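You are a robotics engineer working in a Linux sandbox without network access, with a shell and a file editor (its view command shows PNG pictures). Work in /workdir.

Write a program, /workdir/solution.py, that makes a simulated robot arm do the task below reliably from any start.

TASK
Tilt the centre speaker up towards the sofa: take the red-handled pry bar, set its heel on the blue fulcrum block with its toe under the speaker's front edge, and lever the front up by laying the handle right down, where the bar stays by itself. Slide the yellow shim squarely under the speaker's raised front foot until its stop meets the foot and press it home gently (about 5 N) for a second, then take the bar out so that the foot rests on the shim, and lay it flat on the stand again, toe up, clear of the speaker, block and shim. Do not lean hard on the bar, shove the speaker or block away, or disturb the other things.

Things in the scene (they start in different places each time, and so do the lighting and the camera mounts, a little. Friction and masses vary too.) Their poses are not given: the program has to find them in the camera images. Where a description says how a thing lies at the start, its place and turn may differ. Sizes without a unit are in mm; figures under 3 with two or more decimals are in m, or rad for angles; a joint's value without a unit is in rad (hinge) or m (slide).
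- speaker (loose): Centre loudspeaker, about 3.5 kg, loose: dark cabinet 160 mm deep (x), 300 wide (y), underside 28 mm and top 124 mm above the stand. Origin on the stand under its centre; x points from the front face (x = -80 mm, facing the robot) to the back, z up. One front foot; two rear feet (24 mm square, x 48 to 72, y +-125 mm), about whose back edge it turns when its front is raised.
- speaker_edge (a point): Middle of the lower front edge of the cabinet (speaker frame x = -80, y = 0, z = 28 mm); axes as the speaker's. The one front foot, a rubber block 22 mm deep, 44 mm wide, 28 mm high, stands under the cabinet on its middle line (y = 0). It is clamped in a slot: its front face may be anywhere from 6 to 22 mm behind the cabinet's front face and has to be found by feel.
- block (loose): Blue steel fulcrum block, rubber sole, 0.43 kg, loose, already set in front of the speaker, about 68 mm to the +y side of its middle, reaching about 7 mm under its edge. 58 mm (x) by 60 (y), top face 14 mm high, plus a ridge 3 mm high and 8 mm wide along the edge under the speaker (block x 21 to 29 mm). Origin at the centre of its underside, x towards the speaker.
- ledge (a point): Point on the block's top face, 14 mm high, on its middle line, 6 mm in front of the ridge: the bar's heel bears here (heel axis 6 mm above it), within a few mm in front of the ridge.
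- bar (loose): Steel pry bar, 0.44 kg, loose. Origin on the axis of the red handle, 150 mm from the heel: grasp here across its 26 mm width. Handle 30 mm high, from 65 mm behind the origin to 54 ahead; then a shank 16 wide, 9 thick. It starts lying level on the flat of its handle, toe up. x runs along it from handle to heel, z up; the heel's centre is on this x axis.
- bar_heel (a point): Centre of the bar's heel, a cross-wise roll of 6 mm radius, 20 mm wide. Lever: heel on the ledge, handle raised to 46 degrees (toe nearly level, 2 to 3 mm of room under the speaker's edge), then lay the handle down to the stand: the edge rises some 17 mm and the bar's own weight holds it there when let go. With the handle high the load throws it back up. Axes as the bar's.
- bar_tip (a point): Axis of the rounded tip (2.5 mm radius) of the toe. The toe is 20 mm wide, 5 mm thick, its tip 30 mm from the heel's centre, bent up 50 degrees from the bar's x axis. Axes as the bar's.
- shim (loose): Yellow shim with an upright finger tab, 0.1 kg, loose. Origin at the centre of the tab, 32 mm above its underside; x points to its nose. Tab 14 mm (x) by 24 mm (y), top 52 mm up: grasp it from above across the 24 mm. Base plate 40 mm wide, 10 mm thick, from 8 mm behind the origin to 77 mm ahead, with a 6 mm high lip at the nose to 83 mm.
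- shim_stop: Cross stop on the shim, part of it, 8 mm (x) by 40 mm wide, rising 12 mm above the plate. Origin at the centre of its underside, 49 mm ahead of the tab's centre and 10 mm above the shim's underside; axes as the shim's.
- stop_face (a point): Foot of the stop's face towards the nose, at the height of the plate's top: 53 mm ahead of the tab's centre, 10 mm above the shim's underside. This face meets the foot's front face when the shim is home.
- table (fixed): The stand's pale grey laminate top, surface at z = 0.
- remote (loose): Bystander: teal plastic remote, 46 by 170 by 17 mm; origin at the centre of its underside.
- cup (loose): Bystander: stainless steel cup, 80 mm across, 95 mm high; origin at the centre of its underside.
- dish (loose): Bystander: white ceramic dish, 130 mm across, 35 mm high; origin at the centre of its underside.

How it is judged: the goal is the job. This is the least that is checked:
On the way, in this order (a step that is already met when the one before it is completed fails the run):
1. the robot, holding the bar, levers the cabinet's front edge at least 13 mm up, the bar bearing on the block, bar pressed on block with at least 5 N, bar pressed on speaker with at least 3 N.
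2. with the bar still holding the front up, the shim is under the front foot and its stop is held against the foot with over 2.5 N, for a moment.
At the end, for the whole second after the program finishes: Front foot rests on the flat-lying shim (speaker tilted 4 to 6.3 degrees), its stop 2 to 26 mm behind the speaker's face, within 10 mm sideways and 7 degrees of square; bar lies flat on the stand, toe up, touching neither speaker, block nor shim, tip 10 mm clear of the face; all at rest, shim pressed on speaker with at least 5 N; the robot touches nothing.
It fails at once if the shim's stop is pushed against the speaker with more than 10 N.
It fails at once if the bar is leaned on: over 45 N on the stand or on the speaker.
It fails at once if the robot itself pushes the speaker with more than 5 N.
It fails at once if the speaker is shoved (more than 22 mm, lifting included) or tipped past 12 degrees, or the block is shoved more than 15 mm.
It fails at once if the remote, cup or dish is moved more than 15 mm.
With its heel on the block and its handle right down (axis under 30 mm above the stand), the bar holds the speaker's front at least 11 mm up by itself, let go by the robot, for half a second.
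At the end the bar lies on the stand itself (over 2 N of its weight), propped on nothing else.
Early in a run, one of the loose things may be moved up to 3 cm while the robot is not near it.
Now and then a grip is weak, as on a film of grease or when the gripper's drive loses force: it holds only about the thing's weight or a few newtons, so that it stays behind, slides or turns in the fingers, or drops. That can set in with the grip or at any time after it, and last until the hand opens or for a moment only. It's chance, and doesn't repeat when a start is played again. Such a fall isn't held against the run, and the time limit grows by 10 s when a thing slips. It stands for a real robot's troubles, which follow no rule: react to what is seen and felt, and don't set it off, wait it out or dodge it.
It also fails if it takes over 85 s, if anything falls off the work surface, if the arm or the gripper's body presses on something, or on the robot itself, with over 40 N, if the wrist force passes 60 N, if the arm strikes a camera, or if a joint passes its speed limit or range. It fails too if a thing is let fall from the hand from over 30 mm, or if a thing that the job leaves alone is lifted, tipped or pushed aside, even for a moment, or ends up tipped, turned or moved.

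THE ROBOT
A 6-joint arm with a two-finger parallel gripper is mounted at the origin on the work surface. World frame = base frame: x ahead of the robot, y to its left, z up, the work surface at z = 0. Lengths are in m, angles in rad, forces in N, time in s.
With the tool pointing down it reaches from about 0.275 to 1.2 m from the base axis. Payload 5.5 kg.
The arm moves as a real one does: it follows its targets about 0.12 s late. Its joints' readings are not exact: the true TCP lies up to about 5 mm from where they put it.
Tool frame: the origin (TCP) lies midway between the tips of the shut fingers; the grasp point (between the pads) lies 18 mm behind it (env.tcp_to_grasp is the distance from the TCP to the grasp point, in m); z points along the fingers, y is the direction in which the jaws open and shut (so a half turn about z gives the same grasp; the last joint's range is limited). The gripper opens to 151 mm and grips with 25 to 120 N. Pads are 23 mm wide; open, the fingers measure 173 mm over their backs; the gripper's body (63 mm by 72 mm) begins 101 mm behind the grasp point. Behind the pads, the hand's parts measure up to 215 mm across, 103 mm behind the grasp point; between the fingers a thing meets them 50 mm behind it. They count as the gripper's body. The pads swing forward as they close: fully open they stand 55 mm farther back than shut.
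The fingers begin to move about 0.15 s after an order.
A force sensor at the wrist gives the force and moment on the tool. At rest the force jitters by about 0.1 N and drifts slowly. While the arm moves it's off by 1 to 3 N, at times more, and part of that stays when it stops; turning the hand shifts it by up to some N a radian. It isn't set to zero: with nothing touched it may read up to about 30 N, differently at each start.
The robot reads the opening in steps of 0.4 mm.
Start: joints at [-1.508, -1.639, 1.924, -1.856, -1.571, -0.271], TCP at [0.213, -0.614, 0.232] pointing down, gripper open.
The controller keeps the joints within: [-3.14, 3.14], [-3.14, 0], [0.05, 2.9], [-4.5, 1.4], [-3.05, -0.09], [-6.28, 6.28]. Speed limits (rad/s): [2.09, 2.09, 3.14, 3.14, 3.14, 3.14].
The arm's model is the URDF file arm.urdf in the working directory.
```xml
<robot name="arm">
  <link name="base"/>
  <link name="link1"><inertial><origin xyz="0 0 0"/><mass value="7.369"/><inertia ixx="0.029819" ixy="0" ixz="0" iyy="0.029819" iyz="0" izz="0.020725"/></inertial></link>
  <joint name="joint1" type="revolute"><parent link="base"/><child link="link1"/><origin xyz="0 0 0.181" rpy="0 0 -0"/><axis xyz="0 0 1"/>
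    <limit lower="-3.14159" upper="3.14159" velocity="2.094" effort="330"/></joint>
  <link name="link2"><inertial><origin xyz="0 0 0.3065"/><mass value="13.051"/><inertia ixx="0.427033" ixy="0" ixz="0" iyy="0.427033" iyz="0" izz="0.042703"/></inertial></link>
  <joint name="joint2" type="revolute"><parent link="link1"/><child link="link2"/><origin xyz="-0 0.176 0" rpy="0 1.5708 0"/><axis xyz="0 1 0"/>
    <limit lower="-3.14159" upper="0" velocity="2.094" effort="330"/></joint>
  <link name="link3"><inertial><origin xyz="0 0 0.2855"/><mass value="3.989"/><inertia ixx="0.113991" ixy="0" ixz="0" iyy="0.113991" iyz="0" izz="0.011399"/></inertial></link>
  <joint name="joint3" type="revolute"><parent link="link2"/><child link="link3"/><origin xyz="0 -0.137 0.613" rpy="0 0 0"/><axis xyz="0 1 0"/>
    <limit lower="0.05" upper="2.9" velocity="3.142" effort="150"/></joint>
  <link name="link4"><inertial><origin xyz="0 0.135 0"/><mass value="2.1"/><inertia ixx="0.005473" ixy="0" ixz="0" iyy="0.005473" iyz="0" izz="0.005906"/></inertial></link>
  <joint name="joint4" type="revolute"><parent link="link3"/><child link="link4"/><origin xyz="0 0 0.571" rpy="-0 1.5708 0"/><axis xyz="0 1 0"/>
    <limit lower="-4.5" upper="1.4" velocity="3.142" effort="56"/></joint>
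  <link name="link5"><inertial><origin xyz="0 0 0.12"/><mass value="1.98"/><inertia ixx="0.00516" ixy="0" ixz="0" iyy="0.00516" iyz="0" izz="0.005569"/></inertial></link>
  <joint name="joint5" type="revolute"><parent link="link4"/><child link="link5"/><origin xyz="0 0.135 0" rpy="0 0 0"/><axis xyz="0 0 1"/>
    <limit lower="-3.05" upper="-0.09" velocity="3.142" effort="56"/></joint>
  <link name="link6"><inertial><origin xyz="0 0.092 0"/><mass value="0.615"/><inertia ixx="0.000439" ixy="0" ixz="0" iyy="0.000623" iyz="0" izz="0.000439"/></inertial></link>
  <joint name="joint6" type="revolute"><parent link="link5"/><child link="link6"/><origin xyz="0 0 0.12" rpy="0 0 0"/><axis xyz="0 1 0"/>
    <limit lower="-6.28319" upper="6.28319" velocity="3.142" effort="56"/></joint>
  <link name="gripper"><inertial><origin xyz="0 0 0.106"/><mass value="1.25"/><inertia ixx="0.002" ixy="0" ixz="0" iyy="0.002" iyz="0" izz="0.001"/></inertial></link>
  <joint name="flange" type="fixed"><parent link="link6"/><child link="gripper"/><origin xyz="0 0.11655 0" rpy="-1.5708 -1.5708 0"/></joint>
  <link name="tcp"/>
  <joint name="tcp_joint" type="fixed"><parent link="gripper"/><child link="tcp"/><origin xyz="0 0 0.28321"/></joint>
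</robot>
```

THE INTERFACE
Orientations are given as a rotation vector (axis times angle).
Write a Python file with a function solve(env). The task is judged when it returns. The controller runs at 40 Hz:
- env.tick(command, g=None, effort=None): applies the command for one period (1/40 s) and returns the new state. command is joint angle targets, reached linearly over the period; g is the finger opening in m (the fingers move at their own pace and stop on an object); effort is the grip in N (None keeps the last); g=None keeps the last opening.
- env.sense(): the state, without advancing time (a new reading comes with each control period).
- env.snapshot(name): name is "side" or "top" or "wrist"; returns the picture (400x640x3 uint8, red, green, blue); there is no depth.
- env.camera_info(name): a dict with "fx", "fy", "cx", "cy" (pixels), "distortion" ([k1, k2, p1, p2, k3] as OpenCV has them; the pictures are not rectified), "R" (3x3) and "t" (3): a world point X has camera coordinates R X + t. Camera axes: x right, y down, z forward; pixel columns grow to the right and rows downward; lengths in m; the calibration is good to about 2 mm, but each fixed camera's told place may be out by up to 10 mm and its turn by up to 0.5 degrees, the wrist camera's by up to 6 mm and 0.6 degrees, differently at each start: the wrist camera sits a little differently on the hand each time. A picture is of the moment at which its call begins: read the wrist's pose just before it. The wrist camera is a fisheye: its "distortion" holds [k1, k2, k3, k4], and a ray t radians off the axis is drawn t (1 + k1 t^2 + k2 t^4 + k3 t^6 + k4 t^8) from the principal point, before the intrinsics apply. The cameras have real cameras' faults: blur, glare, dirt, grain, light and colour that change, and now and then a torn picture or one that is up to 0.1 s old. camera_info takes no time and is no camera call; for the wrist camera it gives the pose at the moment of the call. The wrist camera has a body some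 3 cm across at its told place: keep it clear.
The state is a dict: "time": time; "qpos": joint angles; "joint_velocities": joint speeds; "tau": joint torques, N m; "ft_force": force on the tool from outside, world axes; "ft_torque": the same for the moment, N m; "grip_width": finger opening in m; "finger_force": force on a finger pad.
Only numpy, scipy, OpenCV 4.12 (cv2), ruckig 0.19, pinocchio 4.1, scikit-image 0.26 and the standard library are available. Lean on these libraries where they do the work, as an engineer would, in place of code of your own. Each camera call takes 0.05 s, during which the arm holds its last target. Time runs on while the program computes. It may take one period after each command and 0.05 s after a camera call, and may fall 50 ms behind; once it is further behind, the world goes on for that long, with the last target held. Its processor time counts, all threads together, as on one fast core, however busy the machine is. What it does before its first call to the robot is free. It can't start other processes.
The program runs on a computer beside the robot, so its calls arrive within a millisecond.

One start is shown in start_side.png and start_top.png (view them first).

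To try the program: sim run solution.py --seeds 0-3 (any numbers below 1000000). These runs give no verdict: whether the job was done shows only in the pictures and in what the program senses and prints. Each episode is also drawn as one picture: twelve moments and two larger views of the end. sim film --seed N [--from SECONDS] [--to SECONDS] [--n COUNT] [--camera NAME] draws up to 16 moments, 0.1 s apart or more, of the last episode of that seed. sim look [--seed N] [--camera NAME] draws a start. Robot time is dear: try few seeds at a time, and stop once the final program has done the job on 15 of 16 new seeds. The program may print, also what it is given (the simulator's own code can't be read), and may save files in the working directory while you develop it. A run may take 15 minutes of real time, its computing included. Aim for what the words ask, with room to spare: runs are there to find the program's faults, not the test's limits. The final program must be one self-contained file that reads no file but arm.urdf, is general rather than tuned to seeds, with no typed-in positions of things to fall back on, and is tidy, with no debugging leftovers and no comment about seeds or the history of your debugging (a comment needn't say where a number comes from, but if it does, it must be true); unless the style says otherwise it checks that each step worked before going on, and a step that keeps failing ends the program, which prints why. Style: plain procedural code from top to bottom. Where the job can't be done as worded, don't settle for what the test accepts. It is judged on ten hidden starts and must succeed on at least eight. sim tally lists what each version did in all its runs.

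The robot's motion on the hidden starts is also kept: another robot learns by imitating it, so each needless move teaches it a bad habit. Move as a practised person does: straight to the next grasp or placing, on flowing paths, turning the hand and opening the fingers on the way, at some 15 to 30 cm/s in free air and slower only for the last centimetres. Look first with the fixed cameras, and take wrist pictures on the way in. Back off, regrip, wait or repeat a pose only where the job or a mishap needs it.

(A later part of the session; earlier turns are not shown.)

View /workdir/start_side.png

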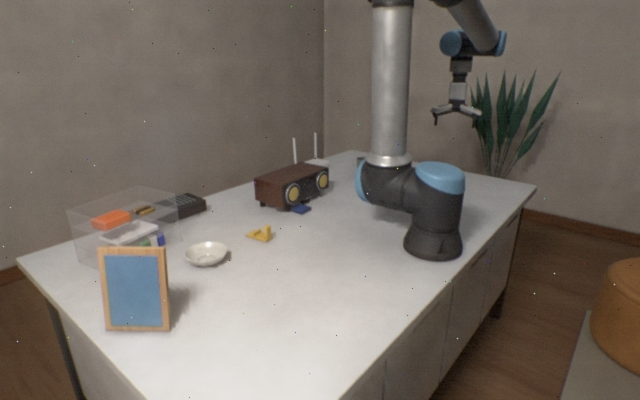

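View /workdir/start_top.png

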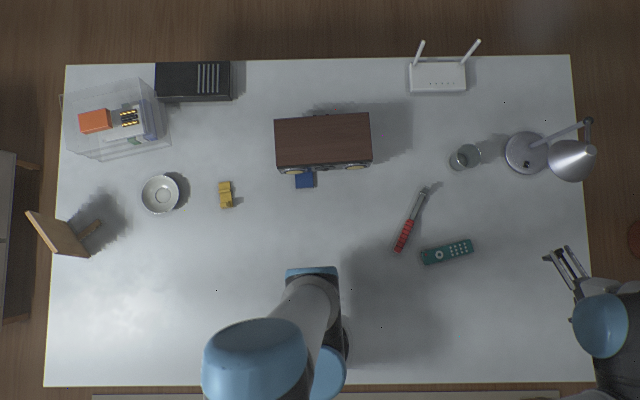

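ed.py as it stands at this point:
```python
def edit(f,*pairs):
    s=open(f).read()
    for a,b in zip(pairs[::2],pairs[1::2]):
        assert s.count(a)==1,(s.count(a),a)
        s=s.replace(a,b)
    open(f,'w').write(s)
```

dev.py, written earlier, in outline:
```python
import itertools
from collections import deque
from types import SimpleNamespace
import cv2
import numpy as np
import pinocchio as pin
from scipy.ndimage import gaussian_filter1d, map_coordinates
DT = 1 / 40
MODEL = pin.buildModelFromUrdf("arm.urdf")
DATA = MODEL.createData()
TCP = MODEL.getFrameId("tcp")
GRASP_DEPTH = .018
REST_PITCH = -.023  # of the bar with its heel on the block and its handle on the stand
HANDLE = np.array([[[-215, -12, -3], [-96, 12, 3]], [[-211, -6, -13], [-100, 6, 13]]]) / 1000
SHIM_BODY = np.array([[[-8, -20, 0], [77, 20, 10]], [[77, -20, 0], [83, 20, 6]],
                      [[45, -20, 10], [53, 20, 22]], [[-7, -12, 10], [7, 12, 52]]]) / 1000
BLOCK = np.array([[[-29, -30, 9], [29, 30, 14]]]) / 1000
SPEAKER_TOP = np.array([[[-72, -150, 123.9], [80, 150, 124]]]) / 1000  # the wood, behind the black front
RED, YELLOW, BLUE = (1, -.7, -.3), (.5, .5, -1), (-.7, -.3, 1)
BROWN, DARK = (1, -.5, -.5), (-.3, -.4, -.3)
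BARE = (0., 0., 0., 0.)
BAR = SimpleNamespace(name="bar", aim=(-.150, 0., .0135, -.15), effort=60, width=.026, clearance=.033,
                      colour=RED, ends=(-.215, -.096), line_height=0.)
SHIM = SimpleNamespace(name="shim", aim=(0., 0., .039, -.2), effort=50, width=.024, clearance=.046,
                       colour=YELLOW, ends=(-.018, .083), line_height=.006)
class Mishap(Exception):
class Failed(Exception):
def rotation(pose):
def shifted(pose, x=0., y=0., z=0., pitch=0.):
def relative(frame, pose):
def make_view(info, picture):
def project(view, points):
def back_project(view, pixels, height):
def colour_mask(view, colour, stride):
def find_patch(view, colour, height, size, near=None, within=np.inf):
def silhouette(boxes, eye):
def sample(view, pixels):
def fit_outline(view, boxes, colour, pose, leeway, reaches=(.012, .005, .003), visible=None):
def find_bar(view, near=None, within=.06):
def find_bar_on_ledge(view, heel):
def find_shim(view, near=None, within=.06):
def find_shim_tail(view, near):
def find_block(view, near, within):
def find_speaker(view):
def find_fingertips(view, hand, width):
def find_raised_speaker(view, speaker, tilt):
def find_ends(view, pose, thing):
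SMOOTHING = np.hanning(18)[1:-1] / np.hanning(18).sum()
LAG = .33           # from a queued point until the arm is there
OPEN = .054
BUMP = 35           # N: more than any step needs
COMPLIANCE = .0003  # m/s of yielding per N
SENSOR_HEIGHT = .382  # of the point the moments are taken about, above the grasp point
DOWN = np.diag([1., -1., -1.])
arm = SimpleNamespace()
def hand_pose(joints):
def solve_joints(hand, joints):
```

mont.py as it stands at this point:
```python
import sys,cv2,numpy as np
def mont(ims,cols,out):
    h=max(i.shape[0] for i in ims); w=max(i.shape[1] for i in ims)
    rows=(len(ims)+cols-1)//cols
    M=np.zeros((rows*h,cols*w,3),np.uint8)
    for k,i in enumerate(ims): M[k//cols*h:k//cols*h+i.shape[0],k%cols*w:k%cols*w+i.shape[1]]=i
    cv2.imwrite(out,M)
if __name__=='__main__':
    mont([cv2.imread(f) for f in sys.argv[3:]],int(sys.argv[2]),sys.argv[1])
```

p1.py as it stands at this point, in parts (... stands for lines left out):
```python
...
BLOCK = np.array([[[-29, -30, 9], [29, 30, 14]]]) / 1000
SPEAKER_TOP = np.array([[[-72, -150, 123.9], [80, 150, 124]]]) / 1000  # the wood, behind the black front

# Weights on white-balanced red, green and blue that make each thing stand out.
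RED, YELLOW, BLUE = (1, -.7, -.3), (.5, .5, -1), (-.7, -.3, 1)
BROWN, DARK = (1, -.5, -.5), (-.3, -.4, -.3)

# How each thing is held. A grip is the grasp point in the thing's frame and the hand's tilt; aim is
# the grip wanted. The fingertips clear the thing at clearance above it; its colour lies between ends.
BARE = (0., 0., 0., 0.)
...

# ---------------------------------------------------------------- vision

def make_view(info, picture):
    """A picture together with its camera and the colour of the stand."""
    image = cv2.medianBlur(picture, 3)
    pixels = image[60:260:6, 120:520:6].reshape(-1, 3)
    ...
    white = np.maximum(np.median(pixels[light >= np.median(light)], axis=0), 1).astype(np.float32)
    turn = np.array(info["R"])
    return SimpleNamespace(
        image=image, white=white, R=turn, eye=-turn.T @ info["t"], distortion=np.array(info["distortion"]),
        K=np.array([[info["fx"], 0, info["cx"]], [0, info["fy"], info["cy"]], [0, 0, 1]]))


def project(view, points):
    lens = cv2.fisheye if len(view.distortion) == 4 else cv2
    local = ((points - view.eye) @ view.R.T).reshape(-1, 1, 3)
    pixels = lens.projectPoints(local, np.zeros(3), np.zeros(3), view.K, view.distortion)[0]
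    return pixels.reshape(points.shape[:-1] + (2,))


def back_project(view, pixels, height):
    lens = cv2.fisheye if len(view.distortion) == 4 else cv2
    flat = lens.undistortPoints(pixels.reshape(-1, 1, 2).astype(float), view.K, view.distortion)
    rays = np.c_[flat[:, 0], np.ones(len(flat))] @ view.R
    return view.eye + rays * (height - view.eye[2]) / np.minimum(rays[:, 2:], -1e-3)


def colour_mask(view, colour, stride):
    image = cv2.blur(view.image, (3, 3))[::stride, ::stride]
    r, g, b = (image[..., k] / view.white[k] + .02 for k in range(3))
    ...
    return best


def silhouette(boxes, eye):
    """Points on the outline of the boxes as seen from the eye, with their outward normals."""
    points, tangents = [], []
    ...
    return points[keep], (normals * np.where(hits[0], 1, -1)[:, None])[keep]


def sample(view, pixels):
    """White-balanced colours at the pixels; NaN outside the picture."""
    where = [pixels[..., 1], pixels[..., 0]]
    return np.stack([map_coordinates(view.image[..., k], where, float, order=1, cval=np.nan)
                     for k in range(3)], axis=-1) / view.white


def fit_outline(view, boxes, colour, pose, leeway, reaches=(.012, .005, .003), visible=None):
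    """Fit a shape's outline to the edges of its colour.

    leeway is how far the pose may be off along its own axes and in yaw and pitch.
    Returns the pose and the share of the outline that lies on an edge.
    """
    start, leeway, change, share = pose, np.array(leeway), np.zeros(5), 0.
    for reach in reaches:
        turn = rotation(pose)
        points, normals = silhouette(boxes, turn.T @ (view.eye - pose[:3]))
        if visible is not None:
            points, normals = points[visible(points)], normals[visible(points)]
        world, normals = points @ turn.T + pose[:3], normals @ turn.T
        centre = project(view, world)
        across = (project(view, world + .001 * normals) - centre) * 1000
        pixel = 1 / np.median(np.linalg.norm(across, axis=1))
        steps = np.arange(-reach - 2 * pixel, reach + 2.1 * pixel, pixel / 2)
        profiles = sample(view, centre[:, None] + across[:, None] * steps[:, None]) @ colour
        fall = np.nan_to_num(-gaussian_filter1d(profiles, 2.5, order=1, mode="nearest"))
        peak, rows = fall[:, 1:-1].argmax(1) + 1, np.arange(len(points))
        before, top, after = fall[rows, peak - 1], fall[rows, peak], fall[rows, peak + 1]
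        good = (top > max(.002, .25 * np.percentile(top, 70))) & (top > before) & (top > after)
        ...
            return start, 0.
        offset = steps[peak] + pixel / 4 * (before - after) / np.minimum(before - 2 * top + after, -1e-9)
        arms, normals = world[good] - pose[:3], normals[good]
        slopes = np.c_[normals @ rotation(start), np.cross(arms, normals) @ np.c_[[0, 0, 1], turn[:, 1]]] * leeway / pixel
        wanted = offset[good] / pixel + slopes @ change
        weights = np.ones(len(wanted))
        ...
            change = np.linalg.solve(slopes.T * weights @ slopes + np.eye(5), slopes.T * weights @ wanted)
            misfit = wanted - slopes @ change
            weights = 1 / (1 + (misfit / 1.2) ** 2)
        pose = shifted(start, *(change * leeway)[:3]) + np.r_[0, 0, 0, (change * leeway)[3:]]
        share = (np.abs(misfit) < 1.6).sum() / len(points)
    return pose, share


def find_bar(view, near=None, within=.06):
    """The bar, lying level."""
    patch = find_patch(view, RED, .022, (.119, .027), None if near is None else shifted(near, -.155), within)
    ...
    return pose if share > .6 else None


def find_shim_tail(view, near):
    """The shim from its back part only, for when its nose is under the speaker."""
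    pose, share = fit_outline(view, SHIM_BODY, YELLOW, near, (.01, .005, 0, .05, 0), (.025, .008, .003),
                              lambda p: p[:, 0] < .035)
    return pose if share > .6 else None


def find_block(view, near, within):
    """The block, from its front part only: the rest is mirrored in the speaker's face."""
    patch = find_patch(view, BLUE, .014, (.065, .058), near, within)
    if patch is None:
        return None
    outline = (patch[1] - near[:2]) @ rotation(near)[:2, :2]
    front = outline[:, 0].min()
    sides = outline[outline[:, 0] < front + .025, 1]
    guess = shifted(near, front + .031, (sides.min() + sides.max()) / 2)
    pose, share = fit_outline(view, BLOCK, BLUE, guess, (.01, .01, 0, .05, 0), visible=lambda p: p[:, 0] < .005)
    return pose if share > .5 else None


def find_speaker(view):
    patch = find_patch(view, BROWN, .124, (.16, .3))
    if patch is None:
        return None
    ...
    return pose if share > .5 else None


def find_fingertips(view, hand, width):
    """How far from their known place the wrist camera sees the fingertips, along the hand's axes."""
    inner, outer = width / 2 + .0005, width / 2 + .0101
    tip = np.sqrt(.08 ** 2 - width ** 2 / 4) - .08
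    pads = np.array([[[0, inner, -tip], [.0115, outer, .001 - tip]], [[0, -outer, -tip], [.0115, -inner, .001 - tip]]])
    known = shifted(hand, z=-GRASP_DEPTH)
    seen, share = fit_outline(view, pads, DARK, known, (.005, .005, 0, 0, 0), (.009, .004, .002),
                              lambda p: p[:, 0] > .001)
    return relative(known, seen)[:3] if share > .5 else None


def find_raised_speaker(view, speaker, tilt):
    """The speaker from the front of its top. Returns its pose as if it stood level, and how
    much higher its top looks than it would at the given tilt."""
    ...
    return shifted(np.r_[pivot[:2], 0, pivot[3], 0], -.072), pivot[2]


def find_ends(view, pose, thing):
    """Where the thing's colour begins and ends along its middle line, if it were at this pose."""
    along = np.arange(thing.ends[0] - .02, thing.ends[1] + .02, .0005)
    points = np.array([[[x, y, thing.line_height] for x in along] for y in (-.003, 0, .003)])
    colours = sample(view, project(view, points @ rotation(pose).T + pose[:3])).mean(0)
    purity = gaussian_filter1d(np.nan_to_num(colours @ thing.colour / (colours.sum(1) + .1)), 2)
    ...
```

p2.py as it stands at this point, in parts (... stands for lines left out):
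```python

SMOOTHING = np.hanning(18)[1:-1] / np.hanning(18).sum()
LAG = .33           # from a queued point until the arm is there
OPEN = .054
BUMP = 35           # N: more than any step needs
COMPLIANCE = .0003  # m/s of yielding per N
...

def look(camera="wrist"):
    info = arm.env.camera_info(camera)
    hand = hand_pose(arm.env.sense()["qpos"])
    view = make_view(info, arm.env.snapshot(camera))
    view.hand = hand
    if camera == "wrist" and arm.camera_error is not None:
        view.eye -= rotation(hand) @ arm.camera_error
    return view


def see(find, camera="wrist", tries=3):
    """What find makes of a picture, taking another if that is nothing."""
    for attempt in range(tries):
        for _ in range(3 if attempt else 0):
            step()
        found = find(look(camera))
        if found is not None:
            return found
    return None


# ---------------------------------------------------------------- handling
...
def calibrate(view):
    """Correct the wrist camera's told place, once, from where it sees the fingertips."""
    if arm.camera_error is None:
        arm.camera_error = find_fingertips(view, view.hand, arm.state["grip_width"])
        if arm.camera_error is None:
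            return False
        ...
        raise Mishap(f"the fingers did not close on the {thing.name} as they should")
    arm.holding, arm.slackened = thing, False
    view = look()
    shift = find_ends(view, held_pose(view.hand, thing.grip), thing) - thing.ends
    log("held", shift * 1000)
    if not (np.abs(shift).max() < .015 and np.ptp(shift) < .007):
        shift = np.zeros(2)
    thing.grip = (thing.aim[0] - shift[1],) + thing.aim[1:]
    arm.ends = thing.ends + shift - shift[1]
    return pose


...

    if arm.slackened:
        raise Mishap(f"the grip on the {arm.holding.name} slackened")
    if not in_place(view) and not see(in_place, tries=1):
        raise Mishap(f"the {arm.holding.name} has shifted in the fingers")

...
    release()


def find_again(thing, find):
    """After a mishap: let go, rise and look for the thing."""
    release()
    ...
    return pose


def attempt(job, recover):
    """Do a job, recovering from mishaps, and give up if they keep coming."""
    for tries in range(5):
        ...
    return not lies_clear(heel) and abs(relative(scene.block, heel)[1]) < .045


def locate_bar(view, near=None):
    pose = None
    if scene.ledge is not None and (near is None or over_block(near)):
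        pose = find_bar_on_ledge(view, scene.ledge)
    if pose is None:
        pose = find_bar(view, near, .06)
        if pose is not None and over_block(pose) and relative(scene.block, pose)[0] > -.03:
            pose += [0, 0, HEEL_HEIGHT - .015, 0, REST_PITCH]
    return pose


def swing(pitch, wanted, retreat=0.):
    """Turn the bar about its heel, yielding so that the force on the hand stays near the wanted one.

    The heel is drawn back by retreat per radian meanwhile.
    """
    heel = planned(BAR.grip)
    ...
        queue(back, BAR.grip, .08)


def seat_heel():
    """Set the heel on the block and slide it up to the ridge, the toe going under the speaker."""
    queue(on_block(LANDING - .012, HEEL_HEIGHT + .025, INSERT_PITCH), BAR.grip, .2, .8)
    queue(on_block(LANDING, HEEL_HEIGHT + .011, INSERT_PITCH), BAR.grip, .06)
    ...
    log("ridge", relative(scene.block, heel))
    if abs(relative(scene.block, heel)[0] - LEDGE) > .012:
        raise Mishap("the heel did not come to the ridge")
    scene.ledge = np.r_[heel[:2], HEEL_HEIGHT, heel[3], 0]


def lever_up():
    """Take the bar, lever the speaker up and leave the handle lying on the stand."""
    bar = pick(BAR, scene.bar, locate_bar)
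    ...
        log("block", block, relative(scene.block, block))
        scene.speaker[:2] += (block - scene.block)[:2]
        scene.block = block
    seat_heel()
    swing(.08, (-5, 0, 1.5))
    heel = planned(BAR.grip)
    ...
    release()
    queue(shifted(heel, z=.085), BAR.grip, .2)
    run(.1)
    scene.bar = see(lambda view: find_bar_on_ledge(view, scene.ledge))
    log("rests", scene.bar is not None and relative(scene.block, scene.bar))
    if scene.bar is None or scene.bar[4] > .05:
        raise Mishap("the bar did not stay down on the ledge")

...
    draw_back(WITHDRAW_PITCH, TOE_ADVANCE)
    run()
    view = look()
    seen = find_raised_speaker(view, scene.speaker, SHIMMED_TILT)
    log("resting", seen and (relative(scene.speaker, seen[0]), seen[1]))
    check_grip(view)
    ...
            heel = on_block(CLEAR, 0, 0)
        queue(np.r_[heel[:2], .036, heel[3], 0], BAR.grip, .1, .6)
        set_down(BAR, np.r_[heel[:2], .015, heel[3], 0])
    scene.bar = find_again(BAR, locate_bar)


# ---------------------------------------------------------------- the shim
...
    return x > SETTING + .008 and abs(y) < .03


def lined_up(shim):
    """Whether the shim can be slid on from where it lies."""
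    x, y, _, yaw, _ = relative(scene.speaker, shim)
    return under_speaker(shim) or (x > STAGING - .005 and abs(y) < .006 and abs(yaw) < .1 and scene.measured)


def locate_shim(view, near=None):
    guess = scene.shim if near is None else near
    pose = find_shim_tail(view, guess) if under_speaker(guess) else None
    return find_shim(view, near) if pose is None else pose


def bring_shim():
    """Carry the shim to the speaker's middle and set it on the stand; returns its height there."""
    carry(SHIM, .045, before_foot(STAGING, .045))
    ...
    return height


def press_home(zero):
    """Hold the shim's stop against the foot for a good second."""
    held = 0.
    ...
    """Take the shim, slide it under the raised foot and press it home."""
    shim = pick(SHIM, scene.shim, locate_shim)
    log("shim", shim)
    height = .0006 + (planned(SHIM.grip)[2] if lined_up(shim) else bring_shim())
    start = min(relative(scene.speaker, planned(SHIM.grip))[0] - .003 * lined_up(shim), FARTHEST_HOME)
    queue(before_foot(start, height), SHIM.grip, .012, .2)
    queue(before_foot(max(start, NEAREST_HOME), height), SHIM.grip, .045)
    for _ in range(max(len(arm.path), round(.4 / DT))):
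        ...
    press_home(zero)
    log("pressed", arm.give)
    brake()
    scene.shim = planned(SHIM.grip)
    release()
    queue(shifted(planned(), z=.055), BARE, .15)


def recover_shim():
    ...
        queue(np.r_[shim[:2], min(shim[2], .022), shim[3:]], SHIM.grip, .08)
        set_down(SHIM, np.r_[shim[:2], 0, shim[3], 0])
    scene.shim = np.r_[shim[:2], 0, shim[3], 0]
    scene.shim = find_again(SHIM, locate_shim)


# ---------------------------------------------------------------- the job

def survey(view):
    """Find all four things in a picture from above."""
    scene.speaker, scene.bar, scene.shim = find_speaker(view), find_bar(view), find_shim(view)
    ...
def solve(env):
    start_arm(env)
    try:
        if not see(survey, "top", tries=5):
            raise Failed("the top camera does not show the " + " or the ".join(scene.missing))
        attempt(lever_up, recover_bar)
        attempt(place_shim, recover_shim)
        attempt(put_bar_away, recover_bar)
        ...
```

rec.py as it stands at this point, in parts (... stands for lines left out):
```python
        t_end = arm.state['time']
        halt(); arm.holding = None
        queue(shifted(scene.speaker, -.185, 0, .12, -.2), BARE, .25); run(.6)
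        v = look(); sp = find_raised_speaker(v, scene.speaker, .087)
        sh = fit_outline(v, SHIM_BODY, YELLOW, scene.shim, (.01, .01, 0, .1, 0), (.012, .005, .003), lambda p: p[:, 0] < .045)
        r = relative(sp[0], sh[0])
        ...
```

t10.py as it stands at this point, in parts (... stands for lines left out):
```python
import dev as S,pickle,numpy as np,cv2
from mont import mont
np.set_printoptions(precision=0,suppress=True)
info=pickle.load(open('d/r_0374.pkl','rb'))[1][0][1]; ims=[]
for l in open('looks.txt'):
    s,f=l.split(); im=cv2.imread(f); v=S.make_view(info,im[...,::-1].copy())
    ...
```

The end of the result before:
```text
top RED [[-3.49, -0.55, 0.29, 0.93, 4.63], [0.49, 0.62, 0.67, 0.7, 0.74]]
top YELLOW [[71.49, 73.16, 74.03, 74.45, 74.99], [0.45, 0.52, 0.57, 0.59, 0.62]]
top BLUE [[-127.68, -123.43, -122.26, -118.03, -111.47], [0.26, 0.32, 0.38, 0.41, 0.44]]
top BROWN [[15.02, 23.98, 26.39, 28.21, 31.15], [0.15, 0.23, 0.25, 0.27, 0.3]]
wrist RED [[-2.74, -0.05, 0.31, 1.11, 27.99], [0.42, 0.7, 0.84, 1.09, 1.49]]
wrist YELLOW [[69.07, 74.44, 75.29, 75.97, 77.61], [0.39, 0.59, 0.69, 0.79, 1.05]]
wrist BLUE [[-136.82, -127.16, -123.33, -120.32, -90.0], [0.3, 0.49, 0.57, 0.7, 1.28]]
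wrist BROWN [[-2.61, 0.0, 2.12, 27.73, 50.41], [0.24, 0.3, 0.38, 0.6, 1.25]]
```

```bash
cd /workdir; python3 - <<'E'
from ed import edit
s=open('p1.py').read()
def between(a,b,new):
    global s
    i=s.index(a); j=s.index(b,i) if b else len(s); s=s[:i]+new+s[j:]
between("# Weights on white","# How each thing",'''# Weights on white-balanced red, green and blue that make each thing stand out, and its hue:
# the direction of (log red/green, log green/blue).
RED = SimpleNamespace(weights=(1, -.7, -.3), hue=np.radians(0))
YELLOW = SimpleNamespace(weights=(.5, .5, -1), hue=np.radians(75))
BLUE = SimpleNamespace(weights=(-.7, -.3, 1), hue=np.radians(-123))
BROWN = SimpleNamespace(weights=(1, -.5, -.5), hue=np.radians(26))
DARK = SimpleNamespace(weights=(-.3, -.4, -.3))

''')
between("def colour_mask(","def silhouette(",'''def sample(view, pixels):
    """White-balanced colours at the pixels; NaN outside the picture."""
    where = [pixels[..., 1], pixels[..., 0]]
    return np.stack([map_coordinates(view.image[..., k], where, float, order=1, cval=np.nan)
                     for k in range(3)], axis=-1) / view.white


def purity(colours, colour):
    """How strongly white-balanced colours have this hue, however bright they are."""
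    logs = np.log(colours + .03)
    red, yellow = logs[..., 0] - logs[..., 1], logs[..., 1] - logs[..., 2]
    cos, sin = float(np.cos(colour.hue)), float(np.sin(colour.hue))
    return red * cos + yellow * sin - 1.3 * np.abs(red * sin - yellow * cos)


def behind_fingers(view, points):
    """Which points the hand itself hides in a wrist picture."""
    if not view.on_wrist:
        return np.zeros(len(points), bool)
    eye, rays = (view.eye - view.hand[:3]) @ rotation(view.hand), (points - view.eye) @ rotation(view.hand)
    x, y, _ = (eye + rays * (-GRASP_DEPTH - eye[2]) / rays[:, 2:]).T
    outside = np.abs(y) - view.opening / 2
    return (x < -.07) | ((x < .015) & (outside > -.004) & (outside < .055))


def find_patch(view, colour, height, size, near=None, within=np.inf):
    """The patch of a colour that best matches a size: its pose (+x away from the robot) and outline.

    Glare and dirt wash colours out, so ever weaker ones are tried until a patch matches well.
    """
    stride = 2 if view.on_wrist else 1
    strength = purity(cv2.blur(view.image, (3, 3))[::stride, ::stride] / view.white, colour)
    best, lowest = None, 1.
    for level in (.3, .2, .13, .085, .055, .035, .02, .01):
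        mask = cv2.morphologyEx((strength > level).astype(np.uint8), cv2.MORPH_CLOSE, np.ones((3, 3)))
        mask = cv2.morphologyEx(mask, cv2.MORPH_OPEN, np.ones((3, 3)))
        mask = cv2.morphologyEx(mask, cv2.MORPH_CLOSE, np.ones((5, 5)))
        for contour in cv2.findContours(mask, cv2.RETR_LIST, cv2.CHAIN_APPROX_NONE)[0]:
            if cv2.contourArea(contour) < 60:
                continue
            outline = back_project(view, contour * stride, height)[:, :2].astype(np.float32)
            centre, sides, angle = cv2.minAreaRect(outline)
            if (sides[0] > sides[1]) != (size[0] > size[1]):
                sides, angle = sides[::-1], angle + 90
            sides = np.maximum(sides, 1e-3)
            misfit = np.abs(np.log(sides / size)).sum() + 1 - cv2.contourArea(outline) / sides.prod() + .015 / level ** .7
            in_reach = centre[0] > .15 and .275 < np.hypot(*centre) < .9
            if in_reach and misfit < lowest and (near is None or np.hypot(*(centre - near[:2])) < within):
                yaw = np.radians((angle + 90) % 180 - 90)
                best, lowest = (np.array([*centre, 0, yaw, 0]), outline), misfit
        if lowest < .3:
            break
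    return best


''')
between("def sample(view, pixels):\n    \"\"\"White-balanced colours at the pixels; NaN outside the picture.\"\"\"\n    where = [pixels[..., 1], pixels[..., 0]]\n    return np.stack([map_coordinates(view.image[..., k], where, float, order=1, cval=np.nan)\n                     for k in range(3)], axis=-1) / view.white\n\n\ndef fit","def fit_outline(","")
between("def find_bar(","def find_shim_tail(",'''def find_ends(view, pose, thing):
    """How far ahead of where the pose puts them the thing's colour begins and ends along its middle line."""
    along = np.arange(thing.ends[0] - .02, thing.ends[1] + .02, .0005)
    points = np.stack([along, 0 * along, 0 * along + thing.line_height], axis=1) + [[[0, y, 0]] for y in (-.003, 0, .003)]
    colours = np.nan_to_num(sample(view, project(view, points @ rotation(pose).T + pose[:3]))).mean(0)
    halves = np.array_split(gaussian_filter1d(purity(colours, thing.colour), 2), 2)
    inside = np.flatnonzero(np.concatenate([half > max(.04, .5 * np.percentile(half, 70)) for half in halves]))
    return along[inside[[0, -1]]] - thing.ends if len(inside) else np.full(2, np.inf)


def fit_bar(view, guess, leeway):
    """The bar's fitted pose, if its handle is really there."""
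    pose, share = fit_outline(view, HANDLE, RED, guess, leeway)
    if view.on_wrist:
        back, front = find_ends(view, pose, BAR)
        back_hidden = behind_fingers(view, shifted(pose, BAR.ends[0])[None, :3])[0]
        if abs(front) > .005 or back < -.007 or (back > .007 and not back_hidden):
            return None
    return pose if share > .6 else None


def patch_pose(view, thing, height, size, near):
    """A first guess at a thing's pose, going by the front end of its patch, which the fingers do not hide."""
    patch = find_patch(view, thing.colour, height, size, None if near is None else shifted(near, np.mean(thing.ends)), .07)
    if patch is None:
        return None
    centre, outline = patch
    return shifted(centre, ((outline - centre[:2]) @ rotation(centre)[:2, 0]).max() - thing.ends[1] + .001)


def find_bar(view, near=None):
    """The bar, lying level."""
    for guess in (patch_pose(view, BAR, .018, (.119, .026), near), near):
        pose = None if guess is None else fit_bar(view, np.r_[guess[:2], .015, guess[3], 0], (.01, .01, 0, .1, 0))
        if pose is not None:
            return pose
    return None


def find_shim(view, near=None):
    for guess in (patch_pose(view, SHIM, .01, (.093, .042), near), near):
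        if guess is not None:
            pose, share = fit_outline(view, SHIM_BODY, YELLOW, guess, (.01, .01, 0, .1, 0))
            if share > .6:
                return pose
    return None


''')
between("\n\ndef find_ends(view, pose, thing):\n    \"\"\"Where",None,"")
open('p1.py','w').write(s)
edit('p1.py',
"def make_view(info, picture):\n    \"\"\"A picture together with its camera and the colour of the stand.\"\"\"","def make_view(info, picture, hand=None, opening=None):\n    \"\"\"A picture together with its camera, the colour of the stand and the hand's state.\"\"\"",
"distortion=np.array(info[\"distortion\"]),\n","distortion=np.array(info[\"distortion\"]),\n        on_wrist=len(info[\"distortion\"]) == 4, hand=hand, opening=opening,\n",
"def project(view, points):\n    lens = cv2.fisheye if len(view.distortion) == 4 else cv2","def project(view, points):\n    lens = cv2.fisheye if view.on_wrist else cv2",
"height):\n    lens = cv2.fisheye if len(view.distortion) == 4 else cv2","height):\n    lens = cv2.fisheye if view.on_wrist else cv2",
"visible=None):","visible=None):",
"off along its own axes and in yaw and pitch.\n    Returns","off forwards, sideways, upwards, in yaw and in pitch; visible\n    picks the points of the shape to use. Returns",
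'''        if visible is not None:
            points, normals = points[visible(points)], normals[visible(points)]
        world, normals = points @ turn.T + pose[:3], normals @ turn.T
''','''        world = points @ turn.T + pose[:3]
        used = visible(points) if visible else ~behind_fingers(view, world)
        if used.sum() < 10:
            return start, 0.
        world, normals = world[used], normals[used] @ turn.T
''',
"np.arange(len(points))","np.arange(len(world))",".sum() / len(points)",".sum() / len(world)",
"steps[:, None]) @ colour\n","steps[:, None]) @ colour.weights\n",
"normals @ rotation(start), np.cross","normals @ level, np.cross",
"        pose = shifted(start, *(change * leeway)[:3]) + np.r_[0, 0, 0, (change * leeway)[3:]]\n","        pose = start + np.r_[level @ (change * leeway)[:3], (change * leeway)[3:]]\n",
"np.zeros(5), 0.\n","np.zeros(5), 0.\n    level = rotation(np.r_[pose[:4], 0])\n",
"lambda p: p[:, 0] < .035)","lambda p: p[:, 0] < .035)",
"def find_fingertips(view, hand, width):","def find_fingertips(view):",
"    inner, outer = width / 2 + .0005, width / 2 + .0101\n    tip = np.sqrt(.08 ** 2 - width ** 2 / 4) - .08\n","    inner, outer = view.opening / 2 + .0005, view.opening / 2 + .0101\n    back = .08 - np.sqrt(.08 ** 2 - view.opening ** 2 / 4)  # the pads swing on 80 mm links\n",
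"[[[0, inner, -tip], [.0115, outer, .001 - tip]], [[0, -outer, -tip], [.0115, -inner, .001 - tip]]]","[[[0, inner, back], [.0115, outer, back + .001]], [[0, -outer, back], [.0115, -inner, back + .001]]]",
"known = shifted(hand, z=-GRASP_DEPTH)","known = shifted(view.hand, z=-GRASP_DEPTH)",
'''def find_block(view, near, within):
    """The block, from its front part only: the rest is mirrored in the speaker's face."""
    patch = find_patch(view, BLUE, .014, (.065, .058), near, within)
    if patch is None:
        return None
    outline = (patch[1] - near[:2]) @ rotation(near)[:2, :2]
    front = outline[:, 0].min()
    sides = outline[outline[:, 0] < front + .025, 1]
    guess = shifted(near, front + .031, (sides.min() + sides.max()) / 2)
    pose, share = fit_outline(view, BLOCK, BLUE, guess, (.01, .01, 0, .05, 0), visible=lambda p: p[:, 0] < .005)
    return pose if share > .5 else None
''','''def find_block(view, near):
    """The block, from its front part only: the rest is mirrored in the speaker's face."""
    patch = find_patch(view, BLUE, .014, (.058, .057), near, .06)
    if patch is not None:
        outline = (patch[1] - near[:2]) @ rotation(near)[:2, :2]
        front = outline[:, 0].min()
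        sides = outline[outline[:, 0] < front + .025, 1]
        near = shifted(near, front + .031, (sides.min() + sides.max()) / 2)
    pose, share = fit_outline(view, BLOCK, BLUE, near, (.01, .01, 0, .05, 0), (.015, .006, .003), lambda p: p[:, 0] < 0)
    return pose if share > .6 else None
''',
"BROWN, .124, (.16, .3))","BROWN, .124, (.152, .3))",
"def find_raised_speaker(","def find_speaker_front(",
)
s=open('p2.py').read()
between("def find_again(","def attempt(",'''def find_again(find):
    """After a mishap: let go, rise, and look back at the place from above."""
    release()
    queue(shifted(planned(), z=.04), BARE, .15)
    x, y = relative(scene.speaker, planned())[:2]
    queue(np.r_[planned()[:2], max(.13, planned()[2] + .05), planned()[3:]], BARE, .2)
    queue(shifted(scene.speaker, min(x, -.24), y, .22, .15), BARE, .25)
    run(LAG)
    pose = see(find)
    if pose is None:  # the fingers may hide it
        queue(shifted(planned(), y=-np.copysign(.11, y)), BARE, .25)
        run(LAG)
        pose = see(find)
    return pose


''')
between("def locate_bar(","def swing(",'''def locate_bar(view, near=None):
    """The bar, lying on the stand or with its heel on the block and its handle at any height."""
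    pose = find_bar(view, near) if near is None or near[4] < .1 else None
    if pose is not None:
        on_top = over_block(pose) and relative(scene.block, pose)[0] > -.03
        return np.r_[pose[:2], HEEL_HEIGHT, pose[3], REST_PITCH] if on_top else pose
    guesses = [on_block(.005, HEEL_HEIGHT, pitch) for pitch in np.arange(.8, .1, -.15)]
    for guess in guesses if near is None or near[4] < .1 else [near]:
        pose = fit_bar(view, guess, (.01, .005, 0, .05, .05))
        if pose is not None and pose[4] > .05 and -.02 < relative(scene.block, pose)[0] < .025:
            return pose
    return None


''')
between("def lever_up(","    seat_heel()\n",'''def bring_bar():
    """Carry the bar to just beside the block, from where the camera sees the block past the toe."""
    bar, shim = (relative(scene.block, pose)[1] for pose in (planned(BAR.grip), scene.shim))
    side = np.copysign(.055, bar if abs(bar) > .04 else -shim)
    height = .076 if min(bar, side) - .07 < shim < max(bar, side) + .07 else .05
    carry(BAR, height, shifted(scene.block, -.055, side, max(height, .06)))
    run(LAG)
    view = look()
    check_grip(view)
    block = see(lambda view: find_block(view, scene.block), view)
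    if block is None:
        raise Mishap("the block cannot be made out")
    log("block", block, relative(scene.block, block))
    scene.speaker[:2] += (block - scene.block)[:2]
    scene.block = block


def lever_up():
    """Take the bar, lever the speaker up and leave the handle lying on the stand."""
    bar = pick(BAR, scene.bar, locate_bar)
    log("bar", bar, "cam", arm.camera_error)
    if bar[2] < HEEL_HEIGHT:
        bring_bar()
    else:
        draw_back(INSERT_PITCH)
''')
between("def bring_shim(","def press_home(",'''def bring_shim(tilt, side=0.):
    """Carry the shim to the front of the speaker's middle, measure the speaker and set the shim on the stand."""
    height = .045 if abs(relative(scene.speaker, planned(SHIM.grip))[1]) > .03 else .018
    carry(SHIM, height, shifted(scene.speaker, STAGING, side, height))
    queue(shifted(scene.speaker, STAGING + .005, side, .018), SHIM.grip, .1)
    run(.25)
    view = look()
    check_grip(view)
    seen = see(lambda view: find_speaker_front(view, scene.speaker, tilt), view)
    if seen is None:
        raise Mishap("the speaker cannot be made out")
    log("speaker", relative(scene.speaker, seen[0]), seen[1])
    scene.speaker, scene.top_height = seen
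    x = SETTING if tilt else STAGING
    queue(shifted(scene.speaker, x, side, .007), SHIM.grip, .05)
    feel(shifted(scene.speaker, x, side, -.006), SHIM.grip, .009, lambda change: change[2] > 2)
    log("touch", relative(scene.speaker, planned(SHIM.grip)))
    if abs(planned(SHIM.grip)[2]) > .003:
        raise Mishap("the shim does not sit flat on the stand")


def shim_in_the_way():
    """Whether the shim lies where the bar's handle and the fingers will come down."""
    ends = [relative(scene.block, shifted(scene.shim, x)) for x in (0, .08)]
    return any(x > -.3 and -.055 < y < .09 for x, y, *_ in ends)


def move_shim_aside():
    """Put the shim down near where it will be needed."""
    pick(SHIM, scene.shim, locate_shim)
    bring_shim(0, -.015)
    scene.block = block_place(scene.speaker)
    leave_shim()


def leave_shim():
    scene.shim = planned(SHIM.grip) * [1, 1, 0, 1, 0]
    release()
    queue(shifted(planned(), z=.055), BARE, .15)


''')
between("def survey(","def log(",'''def block_place(speaker):
    """Where the block is said to have been set; the wrist camera measures it later."""
    return shifted(speaker, -.102, .068)


def survey(view):
    """Find the things in a picture from above."""
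    scene.speaker, scene.bar, scene.shim = find_speaker(view), find_bar(view), find_shim(view)
    scene.missing = [name for name in ("speaker", "bar", "shim") if getattr(scene, name) is None]
    return None if scene.missing else True


''')
open('p2.py','w').write(s)
edit('p2.py',
"OPEN = .054","OPEN = .048",
'''    hand = hand_pose(arm.env.sense()["qpos"])
    view = make_view(info, arm.env.snapshot(camera))
    view.hand = hand
    if camera == "wrist" and arm.camera_error is not None:
        view.eye -= rotation(hand) @ arm.camera_error
''','''    state = arm.env.sense()
    view = make_view(info, arm.env.snapshot(camera), hand_pose(state["qpos"]), state["grip_width"])
    if view.on_wrist and arm.camera_error is not None:
        view.eye -= rotation(view.hand) @ arm.camera_error
''',
'''def see(find, camera="wrist", tries=3):
    """What find makes of a picture, taking another if that is nothing."""
    for attempt in range(tries):
        for _ in range(3 if attempt else 0):
            step()
        found = find(look(camera))
        if found is not None:
            return found
    return None
''','''def see(find, view=None, camera="wrist", tries=3):
    """What find makes of a picture, taking a fresh one if that is nothing."""
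    found = find(view or look(camera))
    for _ in range(tries - 1):
        if found is None:
            for _ in range(3):
                step()
            found = find(look(camera))
    return found
''',
'find_fingertips(view, view.hand, arm.state["grip_width"])','find_fingertips(view)',
'''    shift = find_ends(view, held_pose(view.hand, thing.grip), thing) - thing.ends
    log("held", shift * 1000)
    if not (np.abs(shift).max() < .015 and np.ptp(shift) < .007):
        shift = np.zeros(2)
    thing.grip = (thing.aim[0] - shift[1],) + thing.aim[1:]
    arm.ends = thing.ends + shift - shift[1]
''','''    shift = find_ends(view, held_pose(view.hand, thing.grip), thing)
    log("held", shift * 1000)
    if np.abs(shift).max() < .015 and np.ptp(shift) < .007:
        thing.grip = (thing.aim[0] - shift[1],) + thing.aim[1:]
    arm.ends = find_ends(view, held_pose(view.hand, thing.grip), thing)
''',
"if not in_place(view) and not see(in_place, tries=1):","if not see(in_place, view, tries=2):",
'''    scene.ledge = np.r_[heel[:2], HEEL_HEIGHT, heel[3], 0]
''','''    return np.r_[heel[:2], HEEL_HEIGHT, heel[3], REST_PITCH]
''',"    seat_heel()\n","    resting = seat_heel()\n",
'''see(lambda view: find_bar_on_ledge(view, scene.ledge))''','see(lambda view: locate_bar(view, resting))',
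"    if scene.bar is None or scene.bar[4] > .05:","    if scene.bar is None or scene.bar[4] > .05 or np.linalg.norm(scene.bar[:2] - resting[:2]) > .008:",
"find_raised_speaker(view, scene.speaker, SHIMMED_TILT)","find_speaker_front(view, scene.speaker, SHIMMED_TILT)",
"    scene.bar = find_again(BAR, locate_bar)\n","    scene.bar = find_again(locate_bar)\n    if scene.bar is None:\n        raise Failed(\"the bar cannot be found\")\n",
"    scene.shim = find_again(SHIM, locate_shim)\n","    scene.shim = find_again(locate_shim)\n    if scene.shim is None:\n        raise Failed(\"the shim cannot be found standing on its base\")\n",
'''def lined_up(shim):
    """Whether the shim can be slid on from where it lies."""
    x, y, _, yaw, _ = relative(scene.speaker, shim)
    return under_speaker(shim) or (x > STAGING - .005 and abs(y) < .006 and abs(yaw) < .1 and scene.measured)


''','',
"    height = .0006 + (planned(SHIM.grip)[2] if lined_up(shim) else bring_shim())\n    start = min(relative(scene.speaker, planned(SHIM.grip))[0] - .003 * lined_up(shim), FARTHEST_HOME)\n",
"    if not under_speaker(shim):\n        bring_shim(LIFTED_TILT)\n    height = planned(SHIM.grip)[2] + .0006\n    start = min(relative(scene.speaker, planned(SHIM.grip))[0] - .003 * under_speaker(shim), FARTHEST_HOME)\n",
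'''    scene.shim = planned(SHIM.grip)
    release()
    queue(shifted(planned(), z=.055), BARE, .15)
''','''    leave_shim()
''',
'see(survey, "top", tries=5)','see(survey, camera="top", tries=5)',
"        attempt(lever_up,","        scene.block = block_place(scene.speaker)\n        if shim_in_the_way():\n            attempt(move_shim_aside, recover_shim)\n        attempt(lever_up,",
)
edit('rec.py',"find_raised_speaker","find_speaker_front")
E
(cat p1.py p2.py; echo "INJECT=[]"; cat rec.py) > dev.py
cat > t10.py <<'E'
import dev as S,pickle,numpy as np,cv2,time
from mont import mont
np.set_printoptions(precision=0,suppress=True)
info=pickle.load(open('d/r_0374.pkl','rb'))[1][0][1]; ims=[]; T=[]
for l in open('looks.txt'):
    s,f=l.split(); im=cv2.imread(f); t=time.time(); v=S.make_view(info,im[...,::-1].copy())
    if not S.survey(v): print(s,'MISSING',S.scene.missing)
    T.append(time.time()-t); sc=S.scene
    for p,B in ((sc.speaker,S.SPEAKER_TOP),(sc.bar,S.HANDLE),(sc.shim,S.SHIM_BODY)):
        if p is not None:
            R=S.rotation(p); P,_=S.silhouette(B,R.T@(v.eye-p[:3]))
            for u in S.project(v,P@R.T+p[:3]): im[int(round(u[1])),int(round(u[0]))]=(0,255,0)
    cv2.putText(im,s,(150,100),0,.5,(0,0,255)); ims.append(im[80:270,150:490])
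print(np.array([np.median(T),max(T)])*1e3); mont(ims[-54:],6,'m.png')
E
python3 t10.py
```

View /workdir/m.png

```text
[181. 317.]
```

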